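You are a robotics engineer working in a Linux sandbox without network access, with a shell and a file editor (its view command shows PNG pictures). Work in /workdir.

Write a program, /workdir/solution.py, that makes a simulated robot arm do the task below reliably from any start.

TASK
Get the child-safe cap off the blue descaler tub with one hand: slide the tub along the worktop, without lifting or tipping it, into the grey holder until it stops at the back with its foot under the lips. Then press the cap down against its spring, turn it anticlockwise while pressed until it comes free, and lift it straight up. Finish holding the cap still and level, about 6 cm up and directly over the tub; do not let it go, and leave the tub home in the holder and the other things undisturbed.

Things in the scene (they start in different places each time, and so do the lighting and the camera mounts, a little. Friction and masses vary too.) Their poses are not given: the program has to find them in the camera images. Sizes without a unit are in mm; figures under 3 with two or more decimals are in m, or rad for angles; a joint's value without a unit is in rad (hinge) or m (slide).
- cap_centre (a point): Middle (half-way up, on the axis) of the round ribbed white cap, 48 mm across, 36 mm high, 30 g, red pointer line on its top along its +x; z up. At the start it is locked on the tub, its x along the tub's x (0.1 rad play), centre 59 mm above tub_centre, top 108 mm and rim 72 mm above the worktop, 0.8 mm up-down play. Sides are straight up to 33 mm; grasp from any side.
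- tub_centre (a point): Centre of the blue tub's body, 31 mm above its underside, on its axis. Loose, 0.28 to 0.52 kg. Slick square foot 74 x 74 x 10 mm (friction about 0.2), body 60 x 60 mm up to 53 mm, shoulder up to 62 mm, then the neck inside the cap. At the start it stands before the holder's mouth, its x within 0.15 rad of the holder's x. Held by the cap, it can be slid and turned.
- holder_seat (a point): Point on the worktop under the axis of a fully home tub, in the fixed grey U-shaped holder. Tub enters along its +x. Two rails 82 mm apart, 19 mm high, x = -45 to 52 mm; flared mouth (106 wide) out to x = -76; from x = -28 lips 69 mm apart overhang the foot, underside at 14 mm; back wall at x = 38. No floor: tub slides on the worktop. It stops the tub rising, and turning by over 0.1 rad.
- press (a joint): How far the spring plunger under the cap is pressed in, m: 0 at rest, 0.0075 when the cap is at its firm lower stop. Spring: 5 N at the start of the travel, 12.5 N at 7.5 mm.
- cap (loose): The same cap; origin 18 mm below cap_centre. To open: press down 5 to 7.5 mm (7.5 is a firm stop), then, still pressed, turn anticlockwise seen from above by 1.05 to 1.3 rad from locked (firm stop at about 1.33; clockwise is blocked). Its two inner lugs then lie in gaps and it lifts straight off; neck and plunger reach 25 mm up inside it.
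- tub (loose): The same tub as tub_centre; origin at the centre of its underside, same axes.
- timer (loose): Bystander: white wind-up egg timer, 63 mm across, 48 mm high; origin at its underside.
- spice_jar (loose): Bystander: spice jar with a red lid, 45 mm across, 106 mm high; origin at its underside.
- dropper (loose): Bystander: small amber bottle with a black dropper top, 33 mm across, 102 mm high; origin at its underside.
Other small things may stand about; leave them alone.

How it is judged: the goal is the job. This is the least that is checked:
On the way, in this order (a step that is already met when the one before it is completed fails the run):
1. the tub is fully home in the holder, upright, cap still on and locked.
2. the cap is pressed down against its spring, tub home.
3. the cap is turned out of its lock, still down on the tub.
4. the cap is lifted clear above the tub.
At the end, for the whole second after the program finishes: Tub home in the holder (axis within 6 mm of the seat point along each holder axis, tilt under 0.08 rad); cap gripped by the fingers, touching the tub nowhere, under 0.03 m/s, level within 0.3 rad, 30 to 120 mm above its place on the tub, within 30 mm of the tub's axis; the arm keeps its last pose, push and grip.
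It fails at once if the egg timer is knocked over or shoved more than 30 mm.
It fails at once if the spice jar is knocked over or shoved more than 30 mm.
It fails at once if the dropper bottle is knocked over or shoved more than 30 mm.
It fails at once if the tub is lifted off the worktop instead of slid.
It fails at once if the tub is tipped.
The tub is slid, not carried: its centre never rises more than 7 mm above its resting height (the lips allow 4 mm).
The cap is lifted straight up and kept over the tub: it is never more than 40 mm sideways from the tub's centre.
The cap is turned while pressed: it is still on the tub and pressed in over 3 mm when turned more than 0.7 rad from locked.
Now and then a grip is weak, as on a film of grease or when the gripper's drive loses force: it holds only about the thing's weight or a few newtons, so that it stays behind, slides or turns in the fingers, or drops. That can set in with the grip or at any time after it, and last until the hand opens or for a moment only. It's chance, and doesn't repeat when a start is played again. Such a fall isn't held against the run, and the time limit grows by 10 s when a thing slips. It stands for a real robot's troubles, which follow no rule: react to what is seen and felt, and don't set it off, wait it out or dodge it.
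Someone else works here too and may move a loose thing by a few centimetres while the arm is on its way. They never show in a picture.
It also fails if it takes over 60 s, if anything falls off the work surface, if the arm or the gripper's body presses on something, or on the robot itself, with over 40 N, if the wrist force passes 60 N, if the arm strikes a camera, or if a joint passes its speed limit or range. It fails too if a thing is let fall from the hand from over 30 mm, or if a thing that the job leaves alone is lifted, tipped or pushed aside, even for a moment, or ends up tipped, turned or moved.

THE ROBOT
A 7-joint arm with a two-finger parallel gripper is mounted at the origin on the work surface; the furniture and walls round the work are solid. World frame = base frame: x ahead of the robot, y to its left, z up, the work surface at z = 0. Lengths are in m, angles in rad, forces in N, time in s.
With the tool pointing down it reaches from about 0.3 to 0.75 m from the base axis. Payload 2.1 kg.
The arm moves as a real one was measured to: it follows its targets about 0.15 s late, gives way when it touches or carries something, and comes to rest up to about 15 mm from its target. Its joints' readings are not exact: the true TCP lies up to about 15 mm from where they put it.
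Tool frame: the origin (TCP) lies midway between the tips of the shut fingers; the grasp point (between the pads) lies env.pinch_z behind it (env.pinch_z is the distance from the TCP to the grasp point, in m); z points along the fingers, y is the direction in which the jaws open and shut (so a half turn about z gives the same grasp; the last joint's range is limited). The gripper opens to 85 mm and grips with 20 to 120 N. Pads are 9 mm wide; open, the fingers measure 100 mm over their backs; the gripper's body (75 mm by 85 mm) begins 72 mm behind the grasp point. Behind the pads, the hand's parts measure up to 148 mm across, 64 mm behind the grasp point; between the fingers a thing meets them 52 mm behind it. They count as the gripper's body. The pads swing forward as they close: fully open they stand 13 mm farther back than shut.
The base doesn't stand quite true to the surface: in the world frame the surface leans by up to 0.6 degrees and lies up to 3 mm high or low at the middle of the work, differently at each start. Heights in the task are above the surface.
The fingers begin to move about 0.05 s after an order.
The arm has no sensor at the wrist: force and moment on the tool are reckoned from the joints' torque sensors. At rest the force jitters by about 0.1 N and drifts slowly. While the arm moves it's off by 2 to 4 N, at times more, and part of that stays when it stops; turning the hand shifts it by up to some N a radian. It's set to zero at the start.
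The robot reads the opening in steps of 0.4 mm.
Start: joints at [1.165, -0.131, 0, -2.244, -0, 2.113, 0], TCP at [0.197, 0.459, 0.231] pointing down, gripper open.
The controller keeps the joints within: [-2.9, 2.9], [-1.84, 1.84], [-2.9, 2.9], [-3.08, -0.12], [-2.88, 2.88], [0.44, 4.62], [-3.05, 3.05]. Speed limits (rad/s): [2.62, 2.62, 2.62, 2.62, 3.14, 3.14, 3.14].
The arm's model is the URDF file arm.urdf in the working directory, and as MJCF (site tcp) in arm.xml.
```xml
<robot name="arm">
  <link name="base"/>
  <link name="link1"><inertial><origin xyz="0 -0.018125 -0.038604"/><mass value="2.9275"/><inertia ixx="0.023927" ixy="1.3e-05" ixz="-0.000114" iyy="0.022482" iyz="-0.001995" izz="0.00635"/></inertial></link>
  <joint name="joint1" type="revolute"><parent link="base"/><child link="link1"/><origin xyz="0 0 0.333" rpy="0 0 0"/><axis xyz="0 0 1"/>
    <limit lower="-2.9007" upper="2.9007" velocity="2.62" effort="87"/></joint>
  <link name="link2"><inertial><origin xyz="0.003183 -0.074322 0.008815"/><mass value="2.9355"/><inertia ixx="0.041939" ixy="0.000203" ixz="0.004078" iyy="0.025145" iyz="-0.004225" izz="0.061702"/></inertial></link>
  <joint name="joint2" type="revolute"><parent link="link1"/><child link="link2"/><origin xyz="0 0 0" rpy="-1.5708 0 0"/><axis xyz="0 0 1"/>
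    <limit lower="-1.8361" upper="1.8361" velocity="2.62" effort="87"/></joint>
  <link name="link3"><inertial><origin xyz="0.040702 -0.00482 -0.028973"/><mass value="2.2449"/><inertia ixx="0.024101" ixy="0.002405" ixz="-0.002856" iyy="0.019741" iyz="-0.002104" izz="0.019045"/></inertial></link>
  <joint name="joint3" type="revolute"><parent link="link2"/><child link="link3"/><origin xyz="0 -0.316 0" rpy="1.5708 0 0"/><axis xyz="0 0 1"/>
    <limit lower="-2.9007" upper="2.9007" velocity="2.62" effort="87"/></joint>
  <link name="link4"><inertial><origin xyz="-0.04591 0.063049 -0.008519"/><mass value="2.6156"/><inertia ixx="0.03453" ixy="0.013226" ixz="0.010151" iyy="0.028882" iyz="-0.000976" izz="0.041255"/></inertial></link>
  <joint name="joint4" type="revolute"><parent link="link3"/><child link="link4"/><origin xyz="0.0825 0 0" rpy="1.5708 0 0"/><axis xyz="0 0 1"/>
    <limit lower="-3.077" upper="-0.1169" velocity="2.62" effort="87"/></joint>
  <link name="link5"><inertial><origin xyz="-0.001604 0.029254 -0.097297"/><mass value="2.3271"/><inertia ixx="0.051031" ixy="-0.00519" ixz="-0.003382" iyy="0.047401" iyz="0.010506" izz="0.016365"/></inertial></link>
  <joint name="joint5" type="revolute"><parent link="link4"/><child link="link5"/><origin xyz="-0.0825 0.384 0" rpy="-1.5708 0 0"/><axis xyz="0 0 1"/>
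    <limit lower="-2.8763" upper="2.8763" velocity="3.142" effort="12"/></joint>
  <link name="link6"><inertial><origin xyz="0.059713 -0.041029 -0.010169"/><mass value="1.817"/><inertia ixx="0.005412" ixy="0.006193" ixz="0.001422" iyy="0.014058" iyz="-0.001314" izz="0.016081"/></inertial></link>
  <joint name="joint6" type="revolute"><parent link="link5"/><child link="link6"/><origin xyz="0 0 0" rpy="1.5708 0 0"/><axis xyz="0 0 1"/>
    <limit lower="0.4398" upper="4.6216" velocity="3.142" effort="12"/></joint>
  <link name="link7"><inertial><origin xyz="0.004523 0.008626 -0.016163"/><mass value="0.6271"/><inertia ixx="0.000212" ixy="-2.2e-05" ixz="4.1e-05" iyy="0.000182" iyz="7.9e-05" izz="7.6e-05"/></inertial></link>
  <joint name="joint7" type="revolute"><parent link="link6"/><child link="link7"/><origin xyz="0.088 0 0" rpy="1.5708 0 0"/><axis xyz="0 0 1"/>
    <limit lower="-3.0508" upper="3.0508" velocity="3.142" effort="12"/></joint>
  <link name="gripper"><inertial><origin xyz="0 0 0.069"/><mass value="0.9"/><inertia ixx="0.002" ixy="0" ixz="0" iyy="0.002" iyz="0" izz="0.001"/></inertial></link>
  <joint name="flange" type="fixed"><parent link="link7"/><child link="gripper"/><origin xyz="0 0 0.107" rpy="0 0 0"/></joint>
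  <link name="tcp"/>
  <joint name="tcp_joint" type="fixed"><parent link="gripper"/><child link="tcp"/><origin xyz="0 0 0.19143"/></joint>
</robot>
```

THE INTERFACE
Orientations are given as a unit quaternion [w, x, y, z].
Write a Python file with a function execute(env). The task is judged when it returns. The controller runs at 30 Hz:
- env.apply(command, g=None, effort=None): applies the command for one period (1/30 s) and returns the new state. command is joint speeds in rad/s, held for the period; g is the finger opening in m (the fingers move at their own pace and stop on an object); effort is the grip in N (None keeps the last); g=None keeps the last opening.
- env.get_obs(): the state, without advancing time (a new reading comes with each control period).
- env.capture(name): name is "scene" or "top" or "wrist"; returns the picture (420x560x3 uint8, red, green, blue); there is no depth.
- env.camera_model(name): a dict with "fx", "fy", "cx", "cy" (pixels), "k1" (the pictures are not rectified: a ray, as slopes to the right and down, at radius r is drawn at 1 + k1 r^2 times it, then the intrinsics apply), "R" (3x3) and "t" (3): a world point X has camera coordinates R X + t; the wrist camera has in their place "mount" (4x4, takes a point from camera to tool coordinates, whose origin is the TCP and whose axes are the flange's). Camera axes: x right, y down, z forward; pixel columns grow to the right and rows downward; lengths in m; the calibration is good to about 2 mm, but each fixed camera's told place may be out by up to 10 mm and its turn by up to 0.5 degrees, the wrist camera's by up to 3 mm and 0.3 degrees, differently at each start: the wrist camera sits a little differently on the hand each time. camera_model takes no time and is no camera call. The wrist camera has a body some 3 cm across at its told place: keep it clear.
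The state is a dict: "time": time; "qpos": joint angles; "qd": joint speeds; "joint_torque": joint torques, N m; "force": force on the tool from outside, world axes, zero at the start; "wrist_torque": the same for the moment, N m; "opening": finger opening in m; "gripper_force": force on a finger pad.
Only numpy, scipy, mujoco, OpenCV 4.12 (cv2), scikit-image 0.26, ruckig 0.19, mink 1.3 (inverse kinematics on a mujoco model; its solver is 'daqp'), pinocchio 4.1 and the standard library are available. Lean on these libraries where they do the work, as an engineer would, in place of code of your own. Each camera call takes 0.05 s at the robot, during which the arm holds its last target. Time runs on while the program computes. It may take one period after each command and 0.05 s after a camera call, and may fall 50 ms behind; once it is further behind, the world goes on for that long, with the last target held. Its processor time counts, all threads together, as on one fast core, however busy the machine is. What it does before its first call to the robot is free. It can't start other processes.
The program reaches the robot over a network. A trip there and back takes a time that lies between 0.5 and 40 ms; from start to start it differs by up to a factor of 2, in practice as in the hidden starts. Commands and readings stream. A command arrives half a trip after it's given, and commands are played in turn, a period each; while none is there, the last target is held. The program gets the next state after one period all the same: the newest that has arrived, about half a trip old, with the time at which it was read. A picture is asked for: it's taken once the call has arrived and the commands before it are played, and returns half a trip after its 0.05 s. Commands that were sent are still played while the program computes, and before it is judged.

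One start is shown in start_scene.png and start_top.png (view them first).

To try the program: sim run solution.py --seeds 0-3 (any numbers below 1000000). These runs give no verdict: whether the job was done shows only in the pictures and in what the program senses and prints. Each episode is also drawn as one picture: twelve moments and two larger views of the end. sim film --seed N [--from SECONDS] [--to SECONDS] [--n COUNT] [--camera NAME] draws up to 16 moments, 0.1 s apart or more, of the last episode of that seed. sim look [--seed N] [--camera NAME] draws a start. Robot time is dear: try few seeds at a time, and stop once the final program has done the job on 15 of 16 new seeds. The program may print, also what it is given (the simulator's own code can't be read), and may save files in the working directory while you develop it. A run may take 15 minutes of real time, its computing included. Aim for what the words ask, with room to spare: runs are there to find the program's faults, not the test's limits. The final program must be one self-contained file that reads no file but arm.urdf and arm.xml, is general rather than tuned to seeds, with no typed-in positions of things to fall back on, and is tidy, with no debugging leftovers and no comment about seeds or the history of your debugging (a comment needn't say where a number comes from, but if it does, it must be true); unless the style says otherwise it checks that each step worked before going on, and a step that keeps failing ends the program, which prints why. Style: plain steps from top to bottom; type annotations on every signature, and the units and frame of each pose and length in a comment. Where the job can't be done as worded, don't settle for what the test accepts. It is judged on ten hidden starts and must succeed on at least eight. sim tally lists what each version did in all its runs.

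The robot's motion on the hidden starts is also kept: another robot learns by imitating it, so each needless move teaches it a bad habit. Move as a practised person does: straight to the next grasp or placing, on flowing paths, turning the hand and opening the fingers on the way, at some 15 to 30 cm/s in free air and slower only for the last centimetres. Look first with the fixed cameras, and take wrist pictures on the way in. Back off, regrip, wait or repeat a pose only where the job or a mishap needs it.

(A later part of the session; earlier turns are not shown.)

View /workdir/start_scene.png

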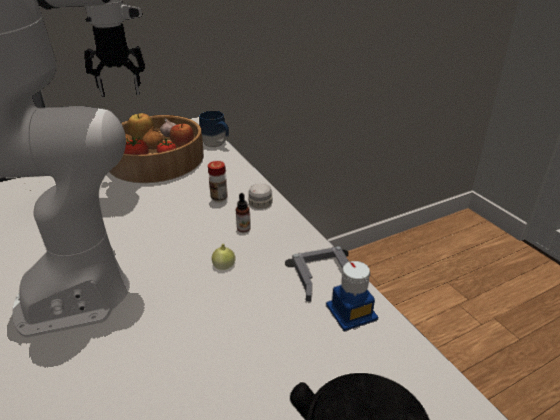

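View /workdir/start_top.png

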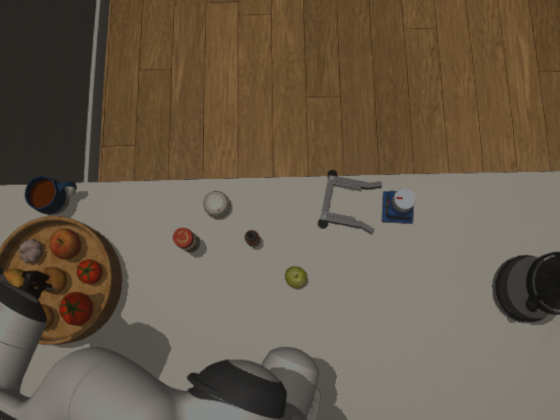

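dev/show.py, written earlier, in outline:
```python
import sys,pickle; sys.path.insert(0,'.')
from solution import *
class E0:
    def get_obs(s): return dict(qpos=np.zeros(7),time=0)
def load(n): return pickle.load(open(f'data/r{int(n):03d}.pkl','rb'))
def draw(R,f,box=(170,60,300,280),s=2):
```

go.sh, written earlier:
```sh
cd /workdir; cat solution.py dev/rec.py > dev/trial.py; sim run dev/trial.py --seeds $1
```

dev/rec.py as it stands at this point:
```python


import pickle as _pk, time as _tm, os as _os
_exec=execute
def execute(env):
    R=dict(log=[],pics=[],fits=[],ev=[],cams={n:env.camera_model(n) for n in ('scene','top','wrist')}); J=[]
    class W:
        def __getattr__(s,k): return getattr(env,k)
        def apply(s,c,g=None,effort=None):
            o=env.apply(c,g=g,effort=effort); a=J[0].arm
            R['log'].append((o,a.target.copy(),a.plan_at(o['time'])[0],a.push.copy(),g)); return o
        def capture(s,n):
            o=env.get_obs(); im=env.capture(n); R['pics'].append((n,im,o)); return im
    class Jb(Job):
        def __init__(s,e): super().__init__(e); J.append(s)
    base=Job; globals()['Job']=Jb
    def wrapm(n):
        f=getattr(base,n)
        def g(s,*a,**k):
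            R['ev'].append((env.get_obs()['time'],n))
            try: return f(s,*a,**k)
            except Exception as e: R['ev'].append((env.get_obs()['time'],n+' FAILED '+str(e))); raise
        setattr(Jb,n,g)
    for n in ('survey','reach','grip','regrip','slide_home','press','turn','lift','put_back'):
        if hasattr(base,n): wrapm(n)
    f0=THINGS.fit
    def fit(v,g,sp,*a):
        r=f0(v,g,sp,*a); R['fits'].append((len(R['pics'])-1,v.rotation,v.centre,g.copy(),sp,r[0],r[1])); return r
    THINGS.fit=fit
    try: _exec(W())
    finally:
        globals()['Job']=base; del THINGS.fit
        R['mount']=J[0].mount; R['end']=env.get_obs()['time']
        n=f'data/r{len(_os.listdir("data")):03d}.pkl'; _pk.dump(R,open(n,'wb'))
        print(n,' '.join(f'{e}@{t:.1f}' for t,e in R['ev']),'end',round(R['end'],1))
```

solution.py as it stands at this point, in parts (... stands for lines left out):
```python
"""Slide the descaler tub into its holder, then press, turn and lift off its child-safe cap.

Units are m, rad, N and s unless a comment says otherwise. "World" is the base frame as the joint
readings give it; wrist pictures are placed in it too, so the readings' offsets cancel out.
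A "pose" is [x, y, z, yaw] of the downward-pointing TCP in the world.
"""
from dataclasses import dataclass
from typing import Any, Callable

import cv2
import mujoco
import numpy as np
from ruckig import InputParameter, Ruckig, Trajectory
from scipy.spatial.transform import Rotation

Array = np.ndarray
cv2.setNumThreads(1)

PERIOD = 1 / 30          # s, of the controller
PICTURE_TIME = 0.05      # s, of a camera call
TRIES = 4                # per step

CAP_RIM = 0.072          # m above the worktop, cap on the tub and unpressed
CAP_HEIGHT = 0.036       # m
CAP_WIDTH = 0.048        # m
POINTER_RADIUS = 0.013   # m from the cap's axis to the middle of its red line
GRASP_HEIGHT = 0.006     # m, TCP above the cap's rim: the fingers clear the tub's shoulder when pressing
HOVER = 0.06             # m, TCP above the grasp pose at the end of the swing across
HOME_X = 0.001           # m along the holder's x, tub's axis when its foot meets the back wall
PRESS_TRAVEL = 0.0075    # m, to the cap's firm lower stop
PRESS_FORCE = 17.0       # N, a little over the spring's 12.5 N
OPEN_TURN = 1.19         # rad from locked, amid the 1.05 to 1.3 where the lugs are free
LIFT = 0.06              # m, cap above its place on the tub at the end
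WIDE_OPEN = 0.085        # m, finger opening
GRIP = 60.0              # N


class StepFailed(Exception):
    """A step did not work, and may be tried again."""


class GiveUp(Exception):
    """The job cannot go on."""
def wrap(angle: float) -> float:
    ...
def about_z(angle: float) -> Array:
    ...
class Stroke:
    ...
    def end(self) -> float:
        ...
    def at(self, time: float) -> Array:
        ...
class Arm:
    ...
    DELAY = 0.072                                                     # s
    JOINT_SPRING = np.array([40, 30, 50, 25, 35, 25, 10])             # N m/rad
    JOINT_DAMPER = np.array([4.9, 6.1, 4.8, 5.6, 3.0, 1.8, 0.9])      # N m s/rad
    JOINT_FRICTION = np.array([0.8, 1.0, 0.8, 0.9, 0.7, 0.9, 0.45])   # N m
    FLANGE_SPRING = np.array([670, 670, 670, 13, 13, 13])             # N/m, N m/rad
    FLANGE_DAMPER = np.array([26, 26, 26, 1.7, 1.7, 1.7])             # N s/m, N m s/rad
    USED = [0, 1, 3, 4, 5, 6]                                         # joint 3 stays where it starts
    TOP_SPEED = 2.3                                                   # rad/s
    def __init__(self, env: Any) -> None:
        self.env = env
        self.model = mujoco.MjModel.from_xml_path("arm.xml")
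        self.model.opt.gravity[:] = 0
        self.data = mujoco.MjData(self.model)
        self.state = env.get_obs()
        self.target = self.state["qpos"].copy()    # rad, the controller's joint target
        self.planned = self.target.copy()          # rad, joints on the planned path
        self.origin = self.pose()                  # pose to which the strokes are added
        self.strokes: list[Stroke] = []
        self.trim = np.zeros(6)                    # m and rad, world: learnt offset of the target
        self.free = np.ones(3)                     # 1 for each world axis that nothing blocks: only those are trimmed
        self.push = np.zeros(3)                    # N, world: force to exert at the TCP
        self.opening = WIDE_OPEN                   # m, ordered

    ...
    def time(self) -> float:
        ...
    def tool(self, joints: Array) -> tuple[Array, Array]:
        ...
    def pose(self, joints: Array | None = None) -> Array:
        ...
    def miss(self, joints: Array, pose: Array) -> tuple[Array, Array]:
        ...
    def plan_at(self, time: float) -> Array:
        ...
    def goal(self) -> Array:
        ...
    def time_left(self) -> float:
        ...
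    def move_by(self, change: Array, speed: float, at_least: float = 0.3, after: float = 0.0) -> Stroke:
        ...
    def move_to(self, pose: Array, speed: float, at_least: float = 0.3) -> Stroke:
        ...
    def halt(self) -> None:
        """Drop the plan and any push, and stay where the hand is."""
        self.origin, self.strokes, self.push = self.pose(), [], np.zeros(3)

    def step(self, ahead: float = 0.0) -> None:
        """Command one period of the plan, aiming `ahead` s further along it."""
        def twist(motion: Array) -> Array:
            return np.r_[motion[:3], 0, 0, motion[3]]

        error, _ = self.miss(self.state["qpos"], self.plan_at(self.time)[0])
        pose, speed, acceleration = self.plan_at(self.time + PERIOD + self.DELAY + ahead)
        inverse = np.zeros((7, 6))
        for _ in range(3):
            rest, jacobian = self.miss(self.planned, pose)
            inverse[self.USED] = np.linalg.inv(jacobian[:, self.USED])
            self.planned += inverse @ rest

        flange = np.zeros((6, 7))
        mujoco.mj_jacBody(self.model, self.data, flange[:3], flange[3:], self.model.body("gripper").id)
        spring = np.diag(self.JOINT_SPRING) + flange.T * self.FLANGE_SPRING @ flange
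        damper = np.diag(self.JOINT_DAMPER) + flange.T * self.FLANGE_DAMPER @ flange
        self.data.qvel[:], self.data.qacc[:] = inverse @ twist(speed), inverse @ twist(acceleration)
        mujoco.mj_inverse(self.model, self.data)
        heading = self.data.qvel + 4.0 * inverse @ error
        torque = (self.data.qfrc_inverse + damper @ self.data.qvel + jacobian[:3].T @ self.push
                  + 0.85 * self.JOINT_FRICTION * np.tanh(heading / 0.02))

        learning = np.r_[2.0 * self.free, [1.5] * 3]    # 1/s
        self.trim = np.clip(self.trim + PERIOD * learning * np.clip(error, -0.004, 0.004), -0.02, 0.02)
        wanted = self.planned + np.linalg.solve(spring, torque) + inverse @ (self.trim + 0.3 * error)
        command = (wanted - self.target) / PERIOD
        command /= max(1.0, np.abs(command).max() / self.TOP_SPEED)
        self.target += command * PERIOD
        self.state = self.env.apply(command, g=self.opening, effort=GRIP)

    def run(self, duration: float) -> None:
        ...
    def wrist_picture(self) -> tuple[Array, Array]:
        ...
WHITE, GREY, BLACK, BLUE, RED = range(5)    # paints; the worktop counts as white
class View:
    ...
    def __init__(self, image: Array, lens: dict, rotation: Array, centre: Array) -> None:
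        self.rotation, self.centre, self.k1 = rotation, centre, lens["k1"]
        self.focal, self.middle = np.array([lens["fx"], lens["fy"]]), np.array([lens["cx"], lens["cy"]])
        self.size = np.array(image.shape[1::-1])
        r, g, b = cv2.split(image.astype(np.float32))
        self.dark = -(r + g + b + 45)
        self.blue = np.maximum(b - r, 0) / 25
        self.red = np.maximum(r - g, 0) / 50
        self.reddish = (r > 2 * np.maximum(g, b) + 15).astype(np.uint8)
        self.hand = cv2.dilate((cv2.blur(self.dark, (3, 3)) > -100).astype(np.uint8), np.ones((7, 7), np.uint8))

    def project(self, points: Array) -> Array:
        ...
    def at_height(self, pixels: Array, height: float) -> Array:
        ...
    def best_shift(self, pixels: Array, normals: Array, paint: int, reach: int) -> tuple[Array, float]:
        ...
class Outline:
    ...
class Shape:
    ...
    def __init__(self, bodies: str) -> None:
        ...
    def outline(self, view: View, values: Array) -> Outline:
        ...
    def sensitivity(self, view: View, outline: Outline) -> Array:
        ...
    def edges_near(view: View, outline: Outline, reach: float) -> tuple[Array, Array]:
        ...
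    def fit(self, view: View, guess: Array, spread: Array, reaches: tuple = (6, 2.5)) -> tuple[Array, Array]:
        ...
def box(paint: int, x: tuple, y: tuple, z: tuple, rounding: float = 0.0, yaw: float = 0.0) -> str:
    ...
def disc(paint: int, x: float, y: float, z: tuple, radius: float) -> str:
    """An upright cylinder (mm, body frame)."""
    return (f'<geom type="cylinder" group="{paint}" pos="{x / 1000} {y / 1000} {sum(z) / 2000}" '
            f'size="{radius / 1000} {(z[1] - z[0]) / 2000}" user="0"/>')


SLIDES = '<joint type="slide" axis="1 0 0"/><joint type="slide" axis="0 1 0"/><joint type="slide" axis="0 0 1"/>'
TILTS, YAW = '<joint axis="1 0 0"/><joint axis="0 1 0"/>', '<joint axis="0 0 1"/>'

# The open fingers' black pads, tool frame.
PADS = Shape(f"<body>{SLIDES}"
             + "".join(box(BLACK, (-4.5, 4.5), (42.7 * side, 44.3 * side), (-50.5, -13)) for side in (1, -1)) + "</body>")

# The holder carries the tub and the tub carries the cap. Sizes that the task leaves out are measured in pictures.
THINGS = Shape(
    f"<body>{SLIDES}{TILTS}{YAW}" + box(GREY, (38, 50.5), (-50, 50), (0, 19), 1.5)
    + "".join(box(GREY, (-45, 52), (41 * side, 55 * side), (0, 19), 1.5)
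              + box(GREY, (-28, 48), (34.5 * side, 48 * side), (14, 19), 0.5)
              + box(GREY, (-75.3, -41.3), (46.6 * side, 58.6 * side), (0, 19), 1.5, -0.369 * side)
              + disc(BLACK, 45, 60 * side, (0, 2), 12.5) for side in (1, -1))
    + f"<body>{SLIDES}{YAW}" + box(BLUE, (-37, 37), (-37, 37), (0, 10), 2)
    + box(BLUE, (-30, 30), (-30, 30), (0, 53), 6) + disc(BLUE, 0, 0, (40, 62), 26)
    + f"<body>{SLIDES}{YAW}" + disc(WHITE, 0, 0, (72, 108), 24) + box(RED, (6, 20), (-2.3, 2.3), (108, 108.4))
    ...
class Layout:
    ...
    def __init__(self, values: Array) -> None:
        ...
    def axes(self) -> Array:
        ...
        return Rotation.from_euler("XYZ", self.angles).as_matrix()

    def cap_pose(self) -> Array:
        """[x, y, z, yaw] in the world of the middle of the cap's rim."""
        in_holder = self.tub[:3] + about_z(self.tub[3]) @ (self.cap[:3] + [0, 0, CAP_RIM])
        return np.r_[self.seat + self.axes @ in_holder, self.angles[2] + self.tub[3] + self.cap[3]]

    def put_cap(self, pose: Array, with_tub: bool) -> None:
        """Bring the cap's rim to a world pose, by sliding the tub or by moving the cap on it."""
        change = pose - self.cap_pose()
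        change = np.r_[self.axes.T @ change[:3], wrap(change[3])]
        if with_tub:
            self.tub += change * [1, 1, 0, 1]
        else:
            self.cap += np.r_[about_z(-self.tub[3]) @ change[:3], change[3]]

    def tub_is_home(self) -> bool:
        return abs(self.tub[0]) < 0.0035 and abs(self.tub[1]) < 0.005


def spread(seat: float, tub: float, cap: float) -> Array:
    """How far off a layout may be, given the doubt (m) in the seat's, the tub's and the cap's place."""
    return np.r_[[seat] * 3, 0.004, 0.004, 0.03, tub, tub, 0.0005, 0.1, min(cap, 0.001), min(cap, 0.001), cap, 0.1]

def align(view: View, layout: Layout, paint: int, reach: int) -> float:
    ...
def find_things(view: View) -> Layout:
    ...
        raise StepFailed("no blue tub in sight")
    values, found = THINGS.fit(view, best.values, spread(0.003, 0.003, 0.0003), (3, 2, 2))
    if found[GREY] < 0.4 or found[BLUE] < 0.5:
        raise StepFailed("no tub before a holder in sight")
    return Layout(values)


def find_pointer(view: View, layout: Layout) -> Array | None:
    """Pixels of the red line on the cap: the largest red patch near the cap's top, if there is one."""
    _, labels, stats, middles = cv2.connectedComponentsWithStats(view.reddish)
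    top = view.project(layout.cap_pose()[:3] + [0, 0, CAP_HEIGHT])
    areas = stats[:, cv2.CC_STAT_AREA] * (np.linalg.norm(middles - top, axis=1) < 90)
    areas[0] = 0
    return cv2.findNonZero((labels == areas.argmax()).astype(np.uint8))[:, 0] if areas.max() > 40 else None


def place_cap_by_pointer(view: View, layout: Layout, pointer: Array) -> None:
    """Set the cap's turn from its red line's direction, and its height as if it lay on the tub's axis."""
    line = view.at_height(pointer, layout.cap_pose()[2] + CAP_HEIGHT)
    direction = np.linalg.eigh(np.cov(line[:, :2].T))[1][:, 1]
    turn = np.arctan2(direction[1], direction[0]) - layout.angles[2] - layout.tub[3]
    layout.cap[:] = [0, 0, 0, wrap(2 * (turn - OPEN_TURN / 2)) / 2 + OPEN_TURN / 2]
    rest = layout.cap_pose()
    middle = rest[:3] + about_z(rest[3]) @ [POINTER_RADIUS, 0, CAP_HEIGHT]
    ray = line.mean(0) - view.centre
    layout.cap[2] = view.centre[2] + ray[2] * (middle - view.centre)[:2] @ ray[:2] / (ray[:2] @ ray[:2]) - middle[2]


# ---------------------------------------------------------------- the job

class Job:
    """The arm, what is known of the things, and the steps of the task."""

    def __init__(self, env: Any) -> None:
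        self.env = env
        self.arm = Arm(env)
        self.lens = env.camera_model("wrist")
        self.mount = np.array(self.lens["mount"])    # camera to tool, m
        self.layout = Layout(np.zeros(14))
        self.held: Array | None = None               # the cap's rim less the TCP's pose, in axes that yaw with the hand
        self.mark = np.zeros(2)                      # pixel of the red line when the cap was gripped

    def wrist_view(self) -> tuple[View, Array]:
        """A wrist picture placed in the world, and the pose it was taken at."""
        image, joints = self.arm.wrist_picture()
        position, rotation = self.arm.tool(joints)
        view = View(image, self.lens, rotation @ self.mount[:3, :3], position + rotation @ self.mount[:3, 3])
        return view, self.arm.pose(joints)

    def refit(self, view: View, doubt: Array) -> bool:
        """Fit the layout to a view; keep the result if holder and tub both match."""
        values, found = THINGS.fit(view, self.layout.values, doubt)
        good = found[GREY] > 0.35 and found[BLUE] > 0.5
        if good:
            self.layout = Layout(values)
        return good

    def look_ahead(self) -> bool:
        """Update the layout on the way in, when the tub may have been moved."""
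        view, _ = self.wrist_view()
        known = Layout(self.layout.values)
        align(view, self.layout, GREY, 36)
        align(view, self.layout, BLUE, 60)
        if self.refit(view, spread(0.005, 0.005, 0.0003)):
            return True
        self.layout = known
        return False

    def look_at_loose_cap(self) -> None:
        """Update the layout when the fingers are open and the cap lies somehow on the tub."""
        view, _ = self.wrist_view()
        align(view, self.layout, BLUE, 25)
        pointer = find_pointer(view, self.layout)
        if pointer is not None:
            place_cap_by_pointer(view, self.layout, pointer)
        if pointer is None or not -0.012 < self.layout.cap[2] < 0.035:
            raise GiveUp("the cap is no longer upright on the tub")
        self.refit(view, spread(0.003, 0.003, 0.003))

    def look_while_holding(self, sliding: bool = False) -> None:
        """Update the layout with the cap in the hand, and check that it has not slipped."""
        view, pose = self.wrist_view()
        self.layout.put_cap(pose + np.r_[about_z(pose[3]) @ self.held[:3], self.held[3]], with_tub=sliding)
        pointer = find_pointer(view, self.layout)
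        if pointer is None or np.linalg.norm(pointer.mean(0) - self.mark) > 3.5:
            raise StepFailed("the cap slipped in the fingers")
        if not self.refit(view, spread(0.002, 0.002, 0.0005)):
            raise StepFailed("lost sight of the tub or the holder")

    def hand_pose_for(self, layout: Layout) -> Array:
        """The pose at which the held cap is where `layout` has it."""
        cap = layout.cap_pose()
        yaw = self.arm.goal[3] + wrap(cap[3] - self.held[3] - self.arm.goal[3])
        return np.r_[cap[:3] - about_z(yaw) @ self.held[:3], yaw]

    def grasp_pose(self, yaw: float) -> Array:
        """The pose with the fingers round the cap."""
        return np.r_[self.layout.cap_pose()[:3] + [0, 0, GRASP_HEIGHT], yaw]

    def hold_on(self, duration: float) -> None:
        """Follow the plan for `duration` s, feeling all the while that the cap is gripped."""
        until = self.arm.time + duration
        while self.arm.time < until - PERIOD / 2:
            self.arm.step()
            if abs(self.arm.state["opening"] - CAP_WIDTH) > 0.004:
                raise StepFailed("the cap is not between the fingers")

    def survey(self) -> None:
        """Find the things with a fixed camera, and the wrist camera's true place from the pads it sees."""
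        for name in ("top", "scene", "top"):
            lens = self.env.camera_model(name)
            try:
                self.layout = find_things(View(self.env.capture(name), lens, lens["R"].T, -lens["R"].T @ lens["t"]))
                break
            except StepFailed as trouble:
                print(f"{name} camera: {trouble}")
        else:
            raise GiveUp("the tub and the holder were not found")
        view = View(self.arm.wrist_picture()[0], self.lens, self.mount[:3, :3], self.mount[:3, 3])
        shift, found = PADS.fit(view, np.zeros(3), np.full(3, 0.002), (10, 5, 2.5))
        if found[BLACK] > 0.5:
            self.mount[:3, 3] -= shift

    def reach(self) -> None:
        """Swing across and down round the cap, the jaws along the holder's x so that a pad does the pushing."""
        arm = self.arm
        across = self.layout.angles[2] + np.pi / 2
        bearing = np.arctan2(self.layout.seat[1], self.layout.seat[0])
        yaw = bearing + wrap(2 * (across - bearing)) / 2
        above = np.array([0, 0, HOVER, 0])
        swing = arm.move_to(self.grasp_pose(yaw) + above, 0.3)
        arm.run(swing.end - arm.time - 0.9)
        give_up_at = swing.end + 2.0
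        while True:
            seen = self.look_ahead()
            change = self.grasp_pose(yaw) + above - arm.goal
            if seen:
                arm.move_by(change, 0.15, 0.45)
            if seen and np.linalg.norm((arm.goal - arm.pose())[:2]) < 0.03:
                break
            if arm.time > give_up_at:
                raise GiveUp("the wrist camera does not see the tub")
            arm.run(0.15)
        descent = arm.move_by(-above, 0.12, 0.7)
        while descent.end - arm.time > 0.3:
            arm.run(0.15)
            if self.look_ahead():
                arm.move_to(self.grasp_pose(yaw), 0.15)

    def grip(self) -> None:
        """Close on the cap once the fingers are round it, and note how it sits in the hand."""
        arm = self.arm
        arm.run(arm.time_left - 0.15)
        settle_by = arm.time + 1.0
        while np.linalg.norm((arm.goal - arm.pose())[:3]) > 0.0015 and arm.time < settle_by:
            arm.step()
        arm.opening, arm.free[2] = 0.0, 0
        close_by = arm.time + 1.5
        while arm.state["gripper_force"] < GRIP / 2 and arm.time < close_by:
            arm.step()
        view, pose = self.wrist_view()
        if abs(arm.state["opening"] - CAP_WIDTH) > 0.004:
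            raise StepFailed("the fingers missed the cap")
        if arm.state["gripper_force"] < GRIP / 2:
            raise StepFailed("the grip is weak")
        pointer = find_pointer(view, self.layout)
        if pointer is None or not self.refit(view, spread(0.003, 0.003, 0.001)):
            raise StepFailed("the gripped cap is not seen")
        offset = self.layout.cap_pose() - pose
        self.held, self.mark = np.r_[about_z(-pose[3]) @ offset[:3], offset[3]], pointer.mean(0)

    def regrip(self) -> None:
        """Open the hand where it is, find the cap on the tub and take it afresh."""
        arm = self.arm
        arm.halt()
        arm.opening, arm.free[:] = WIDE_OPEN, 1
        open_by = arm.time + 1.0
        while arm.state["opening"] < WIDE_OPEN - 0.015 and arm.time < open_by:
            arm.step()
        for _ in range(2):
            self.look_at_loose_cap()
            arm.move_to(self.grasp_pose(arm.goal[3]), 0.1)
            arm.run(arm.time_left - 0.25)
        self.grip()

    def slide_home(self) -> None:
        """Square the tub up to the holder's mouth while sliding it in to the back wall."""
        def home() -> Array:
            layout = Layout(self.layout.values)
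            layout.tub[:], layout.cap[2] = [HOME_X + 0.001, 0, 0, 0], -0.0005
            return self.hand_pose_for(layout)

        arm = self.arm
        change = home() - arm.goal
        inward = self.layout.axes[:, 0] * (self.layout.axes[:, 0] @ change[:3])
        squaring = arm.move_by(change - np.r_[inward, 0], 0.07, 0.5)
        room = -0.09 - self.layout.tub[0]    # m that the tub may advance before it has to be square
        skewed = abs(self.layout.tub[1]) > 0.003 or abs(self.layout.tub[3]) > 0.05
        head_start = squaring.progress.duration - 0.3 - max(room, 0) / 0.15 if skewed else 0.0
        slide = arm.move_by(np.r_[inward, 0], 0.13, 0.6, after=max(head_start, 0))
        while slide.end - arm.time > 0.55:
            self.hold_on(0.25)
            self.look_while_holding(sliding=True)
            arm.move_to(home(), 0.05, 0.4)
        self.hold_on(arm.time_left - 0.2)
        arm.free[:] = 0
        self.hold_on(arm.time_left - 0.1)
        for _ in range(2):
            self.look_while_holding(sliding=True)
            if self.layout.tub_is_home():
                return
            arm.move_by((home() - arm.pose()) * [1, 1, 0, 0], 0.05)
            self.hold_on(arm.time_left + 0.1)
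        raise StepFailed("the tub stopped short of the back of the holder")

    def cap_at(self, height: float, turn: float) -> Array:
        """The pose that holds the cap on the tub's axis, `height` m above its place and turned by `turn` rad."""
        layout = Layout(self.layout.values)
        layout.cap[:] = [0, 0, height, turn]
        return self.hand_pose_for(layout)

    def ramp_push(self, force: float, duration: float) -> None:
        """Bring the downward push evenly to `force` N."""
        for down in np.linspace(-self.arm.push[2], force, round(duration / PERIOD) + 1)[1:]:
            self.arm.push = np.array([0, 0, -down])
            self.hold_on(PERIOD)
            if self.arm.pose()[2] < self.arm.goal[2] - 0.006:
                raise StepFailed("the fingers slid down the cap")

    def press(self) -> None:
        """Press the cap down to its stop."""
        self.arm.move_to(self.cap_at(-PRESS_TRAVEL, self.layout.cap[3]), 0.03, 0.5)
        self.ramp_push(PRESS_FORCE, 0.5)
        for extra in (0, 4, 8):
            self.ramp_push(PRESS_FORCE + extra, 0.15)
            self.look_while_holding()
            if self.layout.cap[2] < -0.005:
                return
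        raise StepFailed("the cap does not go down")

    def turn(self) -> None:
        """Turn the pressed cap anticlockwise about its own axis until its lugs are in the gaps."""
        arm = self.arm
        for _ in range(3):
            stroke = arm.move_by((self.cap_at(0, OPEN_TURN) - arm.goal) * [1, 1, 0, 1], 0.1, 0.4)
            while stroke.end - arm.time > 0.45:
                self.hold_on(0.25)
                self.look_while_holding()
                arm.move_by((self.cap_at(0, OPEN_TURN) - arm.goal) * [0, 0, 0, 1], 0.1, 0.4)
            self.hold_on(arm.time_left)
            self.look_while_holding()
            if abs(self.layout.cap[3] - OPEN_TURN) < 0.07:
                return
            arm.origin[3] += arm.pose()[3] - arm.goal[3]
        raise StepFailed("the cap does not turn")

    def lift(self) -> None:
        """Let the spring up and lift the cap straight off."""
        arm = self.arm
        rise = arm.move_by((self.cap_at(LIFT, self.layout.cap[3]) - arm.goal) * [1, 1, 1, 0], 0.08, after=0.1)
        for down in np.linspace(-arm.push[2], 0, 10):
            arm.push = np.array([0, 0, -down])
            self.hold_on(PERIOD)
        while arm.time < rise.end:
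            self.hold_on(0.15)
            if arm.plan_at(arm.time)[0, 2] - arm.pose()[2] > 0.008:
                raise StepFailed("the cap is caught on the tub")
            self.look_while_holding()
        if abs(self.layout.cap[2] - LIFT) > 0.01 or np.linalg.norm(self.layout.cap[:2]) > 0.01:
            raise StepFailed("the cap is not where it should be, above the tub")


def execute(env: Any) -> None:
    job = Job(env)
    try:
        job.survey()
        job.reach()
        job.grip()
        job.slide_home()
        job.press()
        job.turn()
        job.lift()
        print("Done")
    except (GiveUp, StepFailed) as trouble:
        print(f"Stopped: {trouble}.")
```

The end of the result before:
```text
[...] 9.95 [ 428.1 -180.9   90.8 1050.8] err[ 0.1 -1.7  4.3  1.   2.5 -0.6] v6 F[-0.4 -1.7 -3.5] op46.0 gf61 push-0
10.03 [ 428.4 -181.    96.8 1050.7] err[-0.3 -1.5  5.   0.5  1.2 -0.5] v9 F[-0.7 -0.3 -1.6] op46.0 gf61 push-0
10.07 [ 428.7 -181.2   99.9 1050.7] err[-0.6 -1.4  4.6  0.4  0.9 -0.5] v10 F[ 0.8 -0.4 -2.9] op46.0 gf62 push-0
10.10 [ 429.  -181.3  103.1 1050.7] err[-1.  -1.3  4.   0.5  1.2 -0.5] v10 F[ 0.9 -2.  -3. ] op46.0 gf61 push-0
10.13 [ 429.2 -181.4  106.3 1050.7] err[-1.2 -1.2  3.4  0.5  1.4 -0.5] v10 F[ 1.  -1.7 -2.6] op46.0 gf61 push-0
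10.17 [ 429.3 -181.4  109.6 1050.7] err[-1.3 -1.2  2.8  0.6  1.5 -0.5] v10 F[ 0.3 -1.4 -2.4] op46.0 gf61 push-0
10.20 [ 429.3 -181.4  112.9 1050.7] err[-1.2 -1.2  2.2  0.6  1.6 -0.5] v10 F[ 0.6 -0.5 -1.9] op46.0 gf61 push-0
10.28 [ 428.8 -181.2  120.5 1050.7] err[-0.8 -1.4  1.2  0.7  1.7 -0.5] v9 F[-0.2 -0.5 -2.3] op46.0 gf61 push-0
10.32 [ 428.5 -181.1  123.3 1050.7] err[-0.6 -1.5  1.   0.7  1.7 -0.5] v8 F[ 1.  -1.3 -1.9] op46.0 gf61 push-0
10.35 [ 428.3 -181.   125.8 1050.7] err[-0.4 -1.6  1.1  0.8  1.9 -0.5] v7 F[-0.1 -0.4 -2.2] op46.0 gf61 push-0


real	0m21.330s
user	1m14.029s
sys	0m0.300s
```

```bash
cd /workdir; python - <<'E'
s=open('solution.py').read()
def rep(a,b):
    global s
    assert s.count(a)==1,a
    s=s.replace(a,b)
rep("from typing import Any, Callable","from typing import Any")
rep("TRIES = 4                # per step","TRIES = 5                # grasps, before giving up")
rep("POINTER_RADIUS = 0.013 ","POINTER_RADIUS = 0.0123")
rep("GRASP_HEIGHT = 0.006","GRASP_HEIGHT = 0.007")
rep("PRESS_FORCE = 17.0       # N, a little over the spring's 12.5 N","SPRING = (5.0, 12.5)     # N, at the start and the end of that travel\nPRESS_FORCE = 17.0       # N, enough to keep the cap on its stop")
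rep('box(GREY, (38, 50.5), (-50, 50), (0, 19), 1.5)','box(GREY, (38, 51.6), (-50, 50), (0, 19), 1.4)')
rep('(-45, 52), (41 * side, 55 * side), (0, 19), 1.5)','(-45, 51.7), (41 * side, 55 * side), (0, 19), 1.4)')
rep('(-75.3, -41.3), (46.6 * side, 58.6 * side), (0, 19), 1.5, -0.369 * side)','(-76.6, -41.5), (46.6 * side, 58.3 * side), (0, 19), 1.4, -0.353 * side)')
rep('disc(BLACK, 45, 60 * side, (0, 2), 12.5)','disc(BLACK, 44, 60.3 * side, (0, 2.6), 12.7)')
rep('(0, 10), 2)','(0, 10), 1.5)')
rep('(0, 53), 6) + disc(BLUE, 0, 0, (40, 62), 26)','(0, 53), 6.4) + disc(BLUE, 0, 0, (40, 62), 26)')
rep('disc(WHITE, 0, 0, (72, 108), 24) + box(RED, (6, 20), (-2.3, 2.3), (108, 108.4))','disc(WHITE, 0, 0, (72, 108), 24.7) + box(RED, (5.3, 19.2), (-2.4, 2.4), (108.5, 108.9))')
rep("(r > 2 * np.maximum(g, b) + 15).astype(np.uint8)","(np.minimum(r - g, r - 2 * g + b) > 30).astype(np.uint8)")
rep('''        """Drop the plan and any push, and stay where the hand is."""
        self.origin, self.strokes, self.push = self.pose(), [], np.zeros(3)
''','''        """Drop the plan and any push, and come to rest."""
        coast = 0.12 * self.plan_at(self.time)[1]
        self.origin, self.strokes, self.push = self.pose() + coast, [], 0.0
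''')
rep("self.push = np.zeros(3)                    # N, world: force to exert at the TCP","self.push = 0.0                            # N, to exert downwards at the TCP")
rep("+ jacobian[:3].T @ self.push","- jacobian[2] * self.push")
rep('''    def tub_is_home(self) -> bool:
        return abs(self.tub[0]) < 0.0035 and abs(self.tub[1]) < 0.005
''','''    def tub_is_home(self, gap: float = 0.004) -> bool:
        """Whether the tub is between the rails and within `gap` m of the back wall."""
        return self.tub[0] > HOME_X - gap and abs(self.tub[1]) < 0.0055
''')
a=s.index("def find_pointer"); b=s.index("def place_cap_by_pointer")
s=s[:a]+'''def find_pointer(view: View, near: Array, reach: float) -> Array | None:
    """Pixels of the cap's red line: the patch of its colour and size closest to the pixel `near`, within `reach`."""
    _, labels, stats, middles = cv2.connectedComponentsWithStats(view.reddish)
    areas = stats[:, cv2.CC_STAT_AREA]
    distances = np.where((areas > 60) & (areas < 700), np.linalg.norm(middles - near, axis=1), np.inf)
    if distances.min() > reach:
        return None
    return cv2.findNonZero((labels == distances.argmin()).astype(np.uint8))[:, 0]


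'''+s[b:]
rep('''    def put_cap(''','''    def cap_top(self) -> Array:
        """The middle of the cap's top (m, world)."""
        return self.cap_pose()[:3] + [0, 0, CAP_HEIGHT]

    def put_cap(''')
rep("layout.cap_pose()[2] + CAP_HEIGHT)","layout.cap_top()[2])")
s=s[:s.index("class Job:")]+'''class Job:
    """The arm, what is known of the things, and the steps of the task."""

    def __init__(self, env: Any) -> None:
        self.env = env
        self.arm = Arm(env)
        self.lens = env.camera_model("wrist")
        self.mount = np.array(self.lens["mount"])    # camera to tool, m
        self.layout = Layout(np.zeros(14))
        self.held = np.zeros(4)      # gripped cap's rim from the TCP (m, axes that yaw with the hand) and its yaw (rad)
        self.mark = np.zeros(2)      # wrist pixel of the red line when the cap was gripped
        self.unlocked = False        # whether the cap has been turned all the way

    # Looking and feeling

    def wrist_view(self) -> tuple[View, Array]:
        """A wrist picture placed in the world, and the pose it was taken at."""
        image, joints = self.arm.wrist_picture()
        position, rotation = self.arm.tool(joints)
        view = View(image, self.lens, rotation @ self.mount[:3, :3], position + rotation @ self.mount[:3, 3])
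        return view, self.arm.pose(joints)

    def refit(self, view: View, doubt: Array) -> bool:
        """Fit the layout to a view, expecting the tub on the worktop; keep the result if holder and tub match."""
        self.layout.tub[2] = 0
        values, found = THINGS.fit(view, self.layout.values, doubt)
        good = found[GREY] > 0.35 and found[BLUE] > 0.45
        if good:
            self.layout = Layout(values)
        return good

    def look_ahead(self) -> bool:
        """Update the layout on the way in, when the tub may have been moved; return whether it was seen."""
        view, _ = self.wrist_view()
        known = self.layout
        for twist in (0.0, 0.3, -0.3):
            self.layout = Layout(known.values)
            self.layout.tub[3] += twist
            self.layout.cap[:3] = 0
            align(view, self.layout, GREY, 40)
            align(view, self.layout, BLUE, 70)
            if self.refit(view, spread(0.005, 0.005, 0.0003)):
                return True
        self.layout = known
        return False

    def look_for_cap(self) -> bool:
        """Update the layout after a mishap; return whether the cap is seen on or over the tub."""
        view, _ = self.wrist_view()
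        align(view, self.layout, BLUE, 30)
        pointer = find_pointer(view, view.project(self.layout.cap_top()), 90)
        if pointer is None:
            return False
        self.layout.cap[2] = 0
        place_cap_by_pointer(view, self.layout, pointer)
        return -0.015 < self.layout.cap[2] < 0.09 and self.refit(view, spread(0.003, 0.003, 0.003))

    def look_while_holding(self, sliding: bool = False) -> None:
        """Update the layout with the cap in the hand, and check that it has not slipped."""
        view, pose = self.wrist_view()
        self.layout.put_cap(pose + np.r_[about_z(pose[3]) @ self.held[:3], self.held[3]], with_tub=sliding)
        if find_pointer(view, self.mark, 3.5) is None:
            raise StepFailed("the cap slipped in the fingers")
        if not self.refit(view, spread(0.002, 0.002, 0.0005)):
            raise StepFailed("lost sight of the tub or the holder")
        self.held[3] += 0.5 * wrap(self.layout.cap_pose()[3] - pose[3] - self.held[3])

    def cap_in_fingers(self) -> bool:
        return abs(self.arm.state["opening"] - CAP_WIDTH) < 0.005

    def hold_on(self, duration: float) -> None:
        """Follow the plan for `duration` s, feeling that the cap stays gripped and that the hand keeps to the plan."""
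        arm = self.arm
        until = arm.time + duration
        while arm.time < until - PERIOD / 2:
            arm.step()
            astray = arm.pose() - arm.plan_at(arm.time)[0]
            if not self.cap_in_fingers():
                raise StepFailed("the cap is out of the fingers")
            if arm.state["gripper_force"] < GRIP / 4:
                raise StepFailed("the grip went weak")
            if arm.push > 0 and astray[2] < -0.006:
                raise StepFailed("the fingers slid down the cap")
            if np.linalg.norm(astray[:3]) > 0.009 or abs(wrap(astray[3])) > 0.12:
                raise StepFailed("the hand is held back")

    # Poses

    def grasp_pose(self, yaw: float) -> Array:
        """The pose with the fingers round the cap."""
        return np.r_[self.layout.cap_pose()[:3] + [0, 0, GRASP_HEIGHT], yaw]

    def hand_pose_for(self, layout: Layout) -> Array:
        """The pose at which the held cap is where `layout` has it."""
        cap = layout.cap_pose()
        yaw = self.arm.goal[3] + wrap(cap[3] - self.held[3] - self.arm.goal[3])
        return np.r_[cap[:3] - about_z(yaw) @ self.held[:3], yaw]

    def home_pose(self) -> Array:
        """The pose that holds the tub square and lightly against the back wall, resting on the worktop."""
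        layout = Layout(self.layout.values)
        layout.tub[:] = [HOME_X + 0.003, 0, 0, 0]
        layout.cap[:] = [0, 0, -0.0005, layout.cap[3] if abs(layout.cap[3]) > 0.15 else 0]
        return self.hand_pose_for(layout)

    def cap_at(self, height: float, turn: float) -> Array:
        """The pose that holds the cap on the tub's axis, `height` m above its place and turned by `turn` rad."""
        layout = Layout(self.layout.values)
        layout.cap[:] = [0, 0, height, turn]
        return self.hand_pose_for(layout)

    def cap_is_free(self) -> bool:
        """Whether the cap has been unlocked and still lies with its lugs in the gaps, or above them."""
        return self.unlocked and (abs(self.layout.cap[3] - OPEN_TURN) < 0.08 or self.layout.cap[2] > 0.004)

    # Steps

    def survey(self) -> None:
        """Find the things with a fixed camera, and the wrist camera's true place from the pads it sees."""
        for name in ("top", "scene", "top"):
            lens = self.env.camera_model(name)
            try:
                self.layout = find_things(View(self.env.capture(name), lens, lens["R"].T, -lens["R"].T @ lens["t"]))
                break
            except StepFailed as trouble:
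                print(f"{name} camera: {trouble}.")
        else:
            raise GiveUp("the tub and the holder were not found")
        view = View(self.arm.wrist_picture()[0], self.lens, self.mount[:3, :3], self.mount[:3, 3])
        shift, found = PADS.fit(view, np.zeros(3), np.full(3, 0.002), (10, 5, 2.5))
        if found[BLACK] > 0.5:
            self.mount[:3, 3] -= shift

    def reach(self) -> None:
        """Swing across and down round the cap, the jaws along the holder's x so that a pad does the pushing."""
        arm = self.arm
        bearing = np.arctan2(self.layout.seat[1], self.layout.seat[0])
        yaw = bearing + wrap(2 * (self.layout.angles[2] + np.pi / 2 - bearing)) / 2
        swing = arm.move_to(self.grasp_pose(yaw) + ABOVE, 0.3)
        arm.run(arm.time_left - 1.1)
        descent = None
        while descent is None or descent.end - arm.time > 0.35:
            if arm.time > swing.end + 5.0:
                raise GiveUp("the wrist camera does not see the tub standing still")
            arm.run(0.13)
            if not self.look_ahead():
                continue
            if np.linalg.norm((self.grasp_pose(yaw) - arm.goal)[:2]) > 0.008:
                descent = None    # the tub is not where the hand is heading: get over it first
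                arm.move_to(self.grasp_pose(yaw) + ABOVE, 0.2, 0.5)
            elif descent is None:
                arm.move_to(self.grasp_pose(yaw) + ABOVE, 0.15, 0.4)
                if arm.time_left < 0.7:
                    descent = arm.move_by(-ABOVE, 0.13, 0.7, after=max(arm.time_left - 0.55, 0))
            else:
                arm.move_to(self.grasp_pose(yaw), 0.15)

    def grip(self) -> None:
        """Close on the cap as the fingers arrive round it, and note how it sits in the hand."""
        arm = self.arm
        arrive_by = arm.time + max(arm.time_left, 0) + 1.0
        while np.any(np.abs(arm.goal - arm.pose())[:3] > [0.002, 0.002, 0.005]) and arm.time < arrive_by:
            arm.step()
        if arm.pose()[2] - arm.goal[2] > 0.008:
            raise StepFailed("the fingers cannot get down round the cap")
        arm.opening = 0.0
        close_by = arm.time + 0.8
        while arm.state["gripper_force"] < GRIP / 2 and arm.time < close_by:
            arm.step()
        arm.free[2] = 0
        view, pose = self.wrist_view()
        if not self.cap_in_fingers():
            raise StepFailed("the fingers missed the cap")
        if arm.state["gripper_force"] < GRIP / 2:
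            raise StepFailed("the grip is weak")
        pointer = find_pointer(view, view.project(self.layout.cap_top()), 50)
        if pointer is None or not self.refit(view, spread(0.003, 0.003, 0.001)):
            raise StepFailed("the gripped cap is not seen")
        offset = self.layout.cap_pose() - pose
        self.held, self.mark = np.r_[about_z(-pose[3]) @ offset[:3], offset[3]], pointer.mean(0)

    def slide_home(self) -> None:
        """Square the tub up to the holder's mouth while sliding it in to the back wall."""
        arm = self.arm
        change = self.home_pose() - arm.goal
        inward = np.r_[self.layout.axes[:, 0] * (self.layout.axes[:, 0] @ change[:3]), 0]
        squaring = arm.move_by(change - inward, 0.08, 0.5)
        room = max(-0.09 - self.layout.tub[0], 0)    # m that the tub may advance before it has to be square
        head_start = max(squaring.progress.duration - 0.35 - room / 0.15, 0)
        slide = arm.move_by(inward, 0.14, 0.6, after=head_start)
        while slide.end - arm.time > 0.7:
            self.hold_on(0.25)
            self.look_while_holding(sliding=True)
            arm.move_to(self.home_pose(), 0.05, 0.35)
        self.hold_on(slide.end - arm.time - 0.25)
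        arm.free[:] = 0
        self.hold_on(slide.end - arm.time - 0.05)
        for _ in range(3):
            self.look_while_holding(sliding=True)
            if self.layout.tub_is_home(gap=0.0015):
                return
            arm.move_by(np.r_[0.003 * self.layout.axes[:, 0], 0], 0.05)
            self.hold_on(arm.time_left)
        raise StepFailed("the tub stopped short of the back of the holder")

    def push_with_spring(self, until: float, rest: float) -> None:
        """Follow the plan up to the time `until`, pushing as hard as the spring will; it starts at TCP height `rest` m."""
        while self.arm.time < until:
            depth = rest - self.arm.plan_at(self.arm.time + PERIOD + Arm.DELAY)[0, 2]
            self.arm.push = np.interp(depth, [-0.001, 0.0005, PRESS_TRAVEL - 0.0005, PRESS_TRAVEL], [0, *SPRING, PRESS_FORCE])
            self.hold_on(PERIOD)

    def press(self) -> None:
        """Press the cap down to its stop."""
        arm = self.arm
        arm.free[:] = 0
        pressed = self.cap_at(-PRESS_TRAVEL, self.layout.cap[3])
        self.push_with_spring(arm.move_to(pressed, 0.03, 0.45).end - 0.05, pressed[2] + PRESS_TRAVEL)
        for _ in range(3):
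            self.look_while_holding()
            if self.layout.cap[2] < -0.0055:
                return
            arm.push += 3.0
            self.hold_on(0.2)
        raise StepFailed("the cap does not go down")

    def turn(self) -> None:
        """Turn the pressed cap anticlockwise about its own axis until its lugs are in the gaps."""
        arm = self.arm
        for _ in range(3):
            stroke = arm.move_by((self.cap_at(0, OPEN_TURN) - arm.goal) * [1, 1, 0, 1], 0.11, 0.4)
            while stroke.end - arm.time > 0.6:
                self.hold_on(0.2)
                self.look_while_holding()
                arm.move_by((self.cap_at(0, OPEN_TURN) - arm.goal) * [0, 0, 0, 1], 0.11)
            self.hold_on(stroke.end - arm.time - 0.1)
            self.look_while_holding()
            if abs(self.layout.cap[3] - OPEN_TURN) < 0.06:
                self.unlocked = True
                break
        else:
            raise StepFailed("the cap does not turn")
        if not self.layout.tub_is_home():
            raise StepFailed("the tub came away from the back of the holder")

    def lift(self) -> None:
        """Let the spring up, lift the cap straight off and hold it over the tub."""
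        arm = self.arm
        lifted = self.cap_at(LIFT, self.layout.cap[3])
        rise = arm.move_by((lifted - arm.goal) * [1, 1, 1, 0], 0.08)
        while arm.push > 0:
            self.push_with_spring(arm.time + PERIOD, lifted[2] - LIFT)
        while arm.time < rise.end:
            self.hold_on(0.13)
            self.look_while_holding()
            arm.free[:] = self.layout.cap[2] > 0.02
        if abs(self.layout.cap[2] - LIFT) > 0.01 or np.linalg.norm(self.layout.cap[:2]) > 0.01:
            raise StepFailed("the cap is not where it should be, over the tub")
        if not self.layout.tub_is_home():
            raise StepFailed("the tub came away from the back of the holder")

    def let_go(self) -> None:
        """After a mishap: bring the cap to rest on the tub if it is still in the fingers, then open them."""
        arm = self.arm
        arm.halt()
        arm.free[:] = 0
        if self.cap_in_fingers() and self.look_for_cap() and self.layout.cap[2] > 0.005:
            lowest = self.layout.seat[2] + CAP_RIM    # m, world: the fingertips stay above the tub's shoulder
            arm.move_by(np.array([0, 0, max(-self.layout.cap[2], lowest - arm.goal[2]), 0]), 0.08)
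            while arm.time_left > 0 and self.cap_in_fingers() and arm.pose()[2] < arm.plan_at(arm.time)[0, 2] + 0.006:
                arm.step()
            arm.halt()
        arm.opening = WIDE_OPEN
        open_by = arm.time + 1.0
        while arm.state["opening"] < CAP_WIDTH + 0.02 and arm.time < open_by:
            arm.step()
        arm.free[:] = 1

    def reach_again(self) -> None:
        """Bring the open fingers back round the cap, going over its top if it is not between them."""
        arm = self.arm
        for _ in range(4):
            if not self.look_for_cap():
                arm.move_to(np.r_[arm.goal[:2], self.layout.seat[2] + CAP_RIM + ABOVE[2], arm.goal[3]], 0.15)
                arm.run(arm.time_left)
                continue
            grasp = self.grasp_pose(arm.goal[3])
            aside = about_z(-grasp[3]) @ (grasp - arm.goal)[:3]
            if abs(aside[1]) > 0.012:
                arm.move_by((grasp + ABOVE - arm.goal) * [0, 0, 1, 0], 0.15)
                arm.run(arm.time_left - 0.25)
                arm.move_to(grasp + ABOVE, 0.15)
                arm.run(arm.time_left - 0.25)
                continue
            arm.move_to(grasp, 0.12)
            return
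        raise GiveUp("the cap is no longer upright on the tub")


def execute(env: Any) -> None:
    """Do the job; after a mishap, take the cap afresh and go on from where things stand."""
    job = Job(env)
    try:
        job.survey()
        job.reach()
        for tries_left in reversed(range(TRIES)):
            try:
                job.grip()
                if not job.layout.tub_is_home():
                    job.slide_home()
                if not job.cap_is_free():
                    job.press()
                    job.turn()
                job.lift()
                print("Done: the cap is off and held over the tub.")
                return
            except StepFailed as trouble:
                print(f"Mishap: {trouble}.")
                job.let_go()
                if not tries_left:
                    raise GiveUp(f"{trouble}, after {TRIES} grasps") from trouble
                job.reach_again()
    except GiveUp as reason:
        print(f"Stopped: {reason}.")
'''
rep("HOVER = 0.06             # m, TCP above the grasp pose at the end of the swing across\n","")
rep("GRIP = 60.0              # N\n","GRIP = 60.0              # N\nABOVE = np.array([0, 0, 0.06, 0])    # m, world: from the grasp pose to where the fingers clear the cap's top\n")
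open('solution.py','w').write(s)
E
sed -i "s/'regrip',/'let_go','reach_again',/; s/a.push.copy()/np.r_[0,0,-a.push]/" dev/rec.py
sed -i "s#n=f'data/r{len(_os.listdir(\"data\")):03d}.pkl'; _pk.dump(R,open(n,'wb'))#n=f'data/r{len(_os.listdir(\"data\")):03d}.pkl'; _pk.dump(R,open(n,'wb'))#" dev/rec.py
cat > dev/sum.py <<'E'
import sys; sys.path.insert(0,'dev')
from show import *
for n in sys.argv[1:]:
    R=load(n); F=[(R['pics'][f[0]][2]['time'],f[5]*1000,f[6]) for f in R['fits']]; ev=R['ev']
    at=lambda t:[f for f in F if f[0]<t][-1][1]
    T={e:t for t,e in ev}; tg=[t for t,e in ev if e=='grip'][0]
    L=R['log']; err=np.array([A.miss(o['qpos'],pl)[0] for o,_,pl,_,_ in L])*1000; tt=np.array([l[0]['time'] for l in L])
    print(n,'mount',(R['mount']-R['cams']['wrist']['mount'])[:3,3]*1000,'tub0',F[0][1][[6,7,9]],'tubG',at(tg)[[6,7,9]],'turn0 %.0f'%at(tg)[13],'minfound',np.round(np.min([f[2] for f in F],0)[[1,3,4]]*100))
    if 'lift' in T: print('   home',at(T['press'])[[6,7,9,12]],'pressed %.1f'%at(T['turn'])[12],'turned',at(T['lift'])[[12,13]],'end tub',F[-1][1][6:10],'cap',F[-1][1][10:],'maxerr %.1f'%np.linalg.norm(err[tt>tg+.4,:3],axis=1).max(),'tubz %.1f'%max(f[1][8] for f in F))
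E
bash dev/go.sh 4-7
```

```text
seed 4: ran (10.81 s, 0.05 s of it while the program computed)
  peaks (forces smoothed over 0.04 s; joint_speed as a share of its limit): {'wrist_N': 21.35, 'joint_speed': 0.5}
  printed:
    Done: the cap is off and held over the tub.
    data/r007.pkl survey@0.0 reach@0.2 grip@3.5 slide_home@4.0 press@5.6 turn@6.5 lift@8.0 end 9.5
seed 5: ran (11.7 s)
  peaks (forces smoothed over 0.04 s; joint_speed as a share of its limit): {'wrist_N': 21.34, 'joint_speed': 0.5}
  printed:
    Mishap: the grip went weak.
    Done: the cap is off and held over the tub.
    data/r009.pkl survey@0.0 reach@0.1 grip@3.4 slide_home@3.9 slide_home FAILED the grip went weak@4.1 let_go@4.1 reach_again@4.4 grip@4.5 slide_home@4.9 press@6.5 turn@7.5 lift@8.9 end 10.4
seed 6: ran (10.92 s, 0.05 s of it while the program computed)
  peaks (forces smoothed over 0.04 s; joint_speed as a share of its limit): {'wrist_N': 21.42, 'joint_speed': 0.5}
  printed:
    top camera: no blue tub in sight.
    Done: the cap is off and held over the tub.
    data/r006.pkl survey@0.0 reach@0.2 grip@3.7 slide_home@4.2 press@5.7 turn@6.7 lift@8.1 end 9.6
seed 7: ran (10.65 s)
  peaks (forces smoothed over 0.04 s; joint_speed as a share of its limit): {'wrist_N': 21.08, 'joint_speed': 0.51}
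  printed:
    Done: the cap is off and held over the tub.
    data/r008.pkl survey@0.0 reach@0.1 grip@3.4 slide_home@3.9 press@5.5 turn@6.4 lift@7.9 end 9.3
seed 4 drawn, picture: /workdir/pics/film_10_4.png
seed 5 drawn, picture: /workdir/pics/film_10_5.png
seed 6 drawn, picture: /workdir/pics/film_10_6.png
seed 7 drawn, picture: /workdir/pics/film_10_7.png
4 run
```

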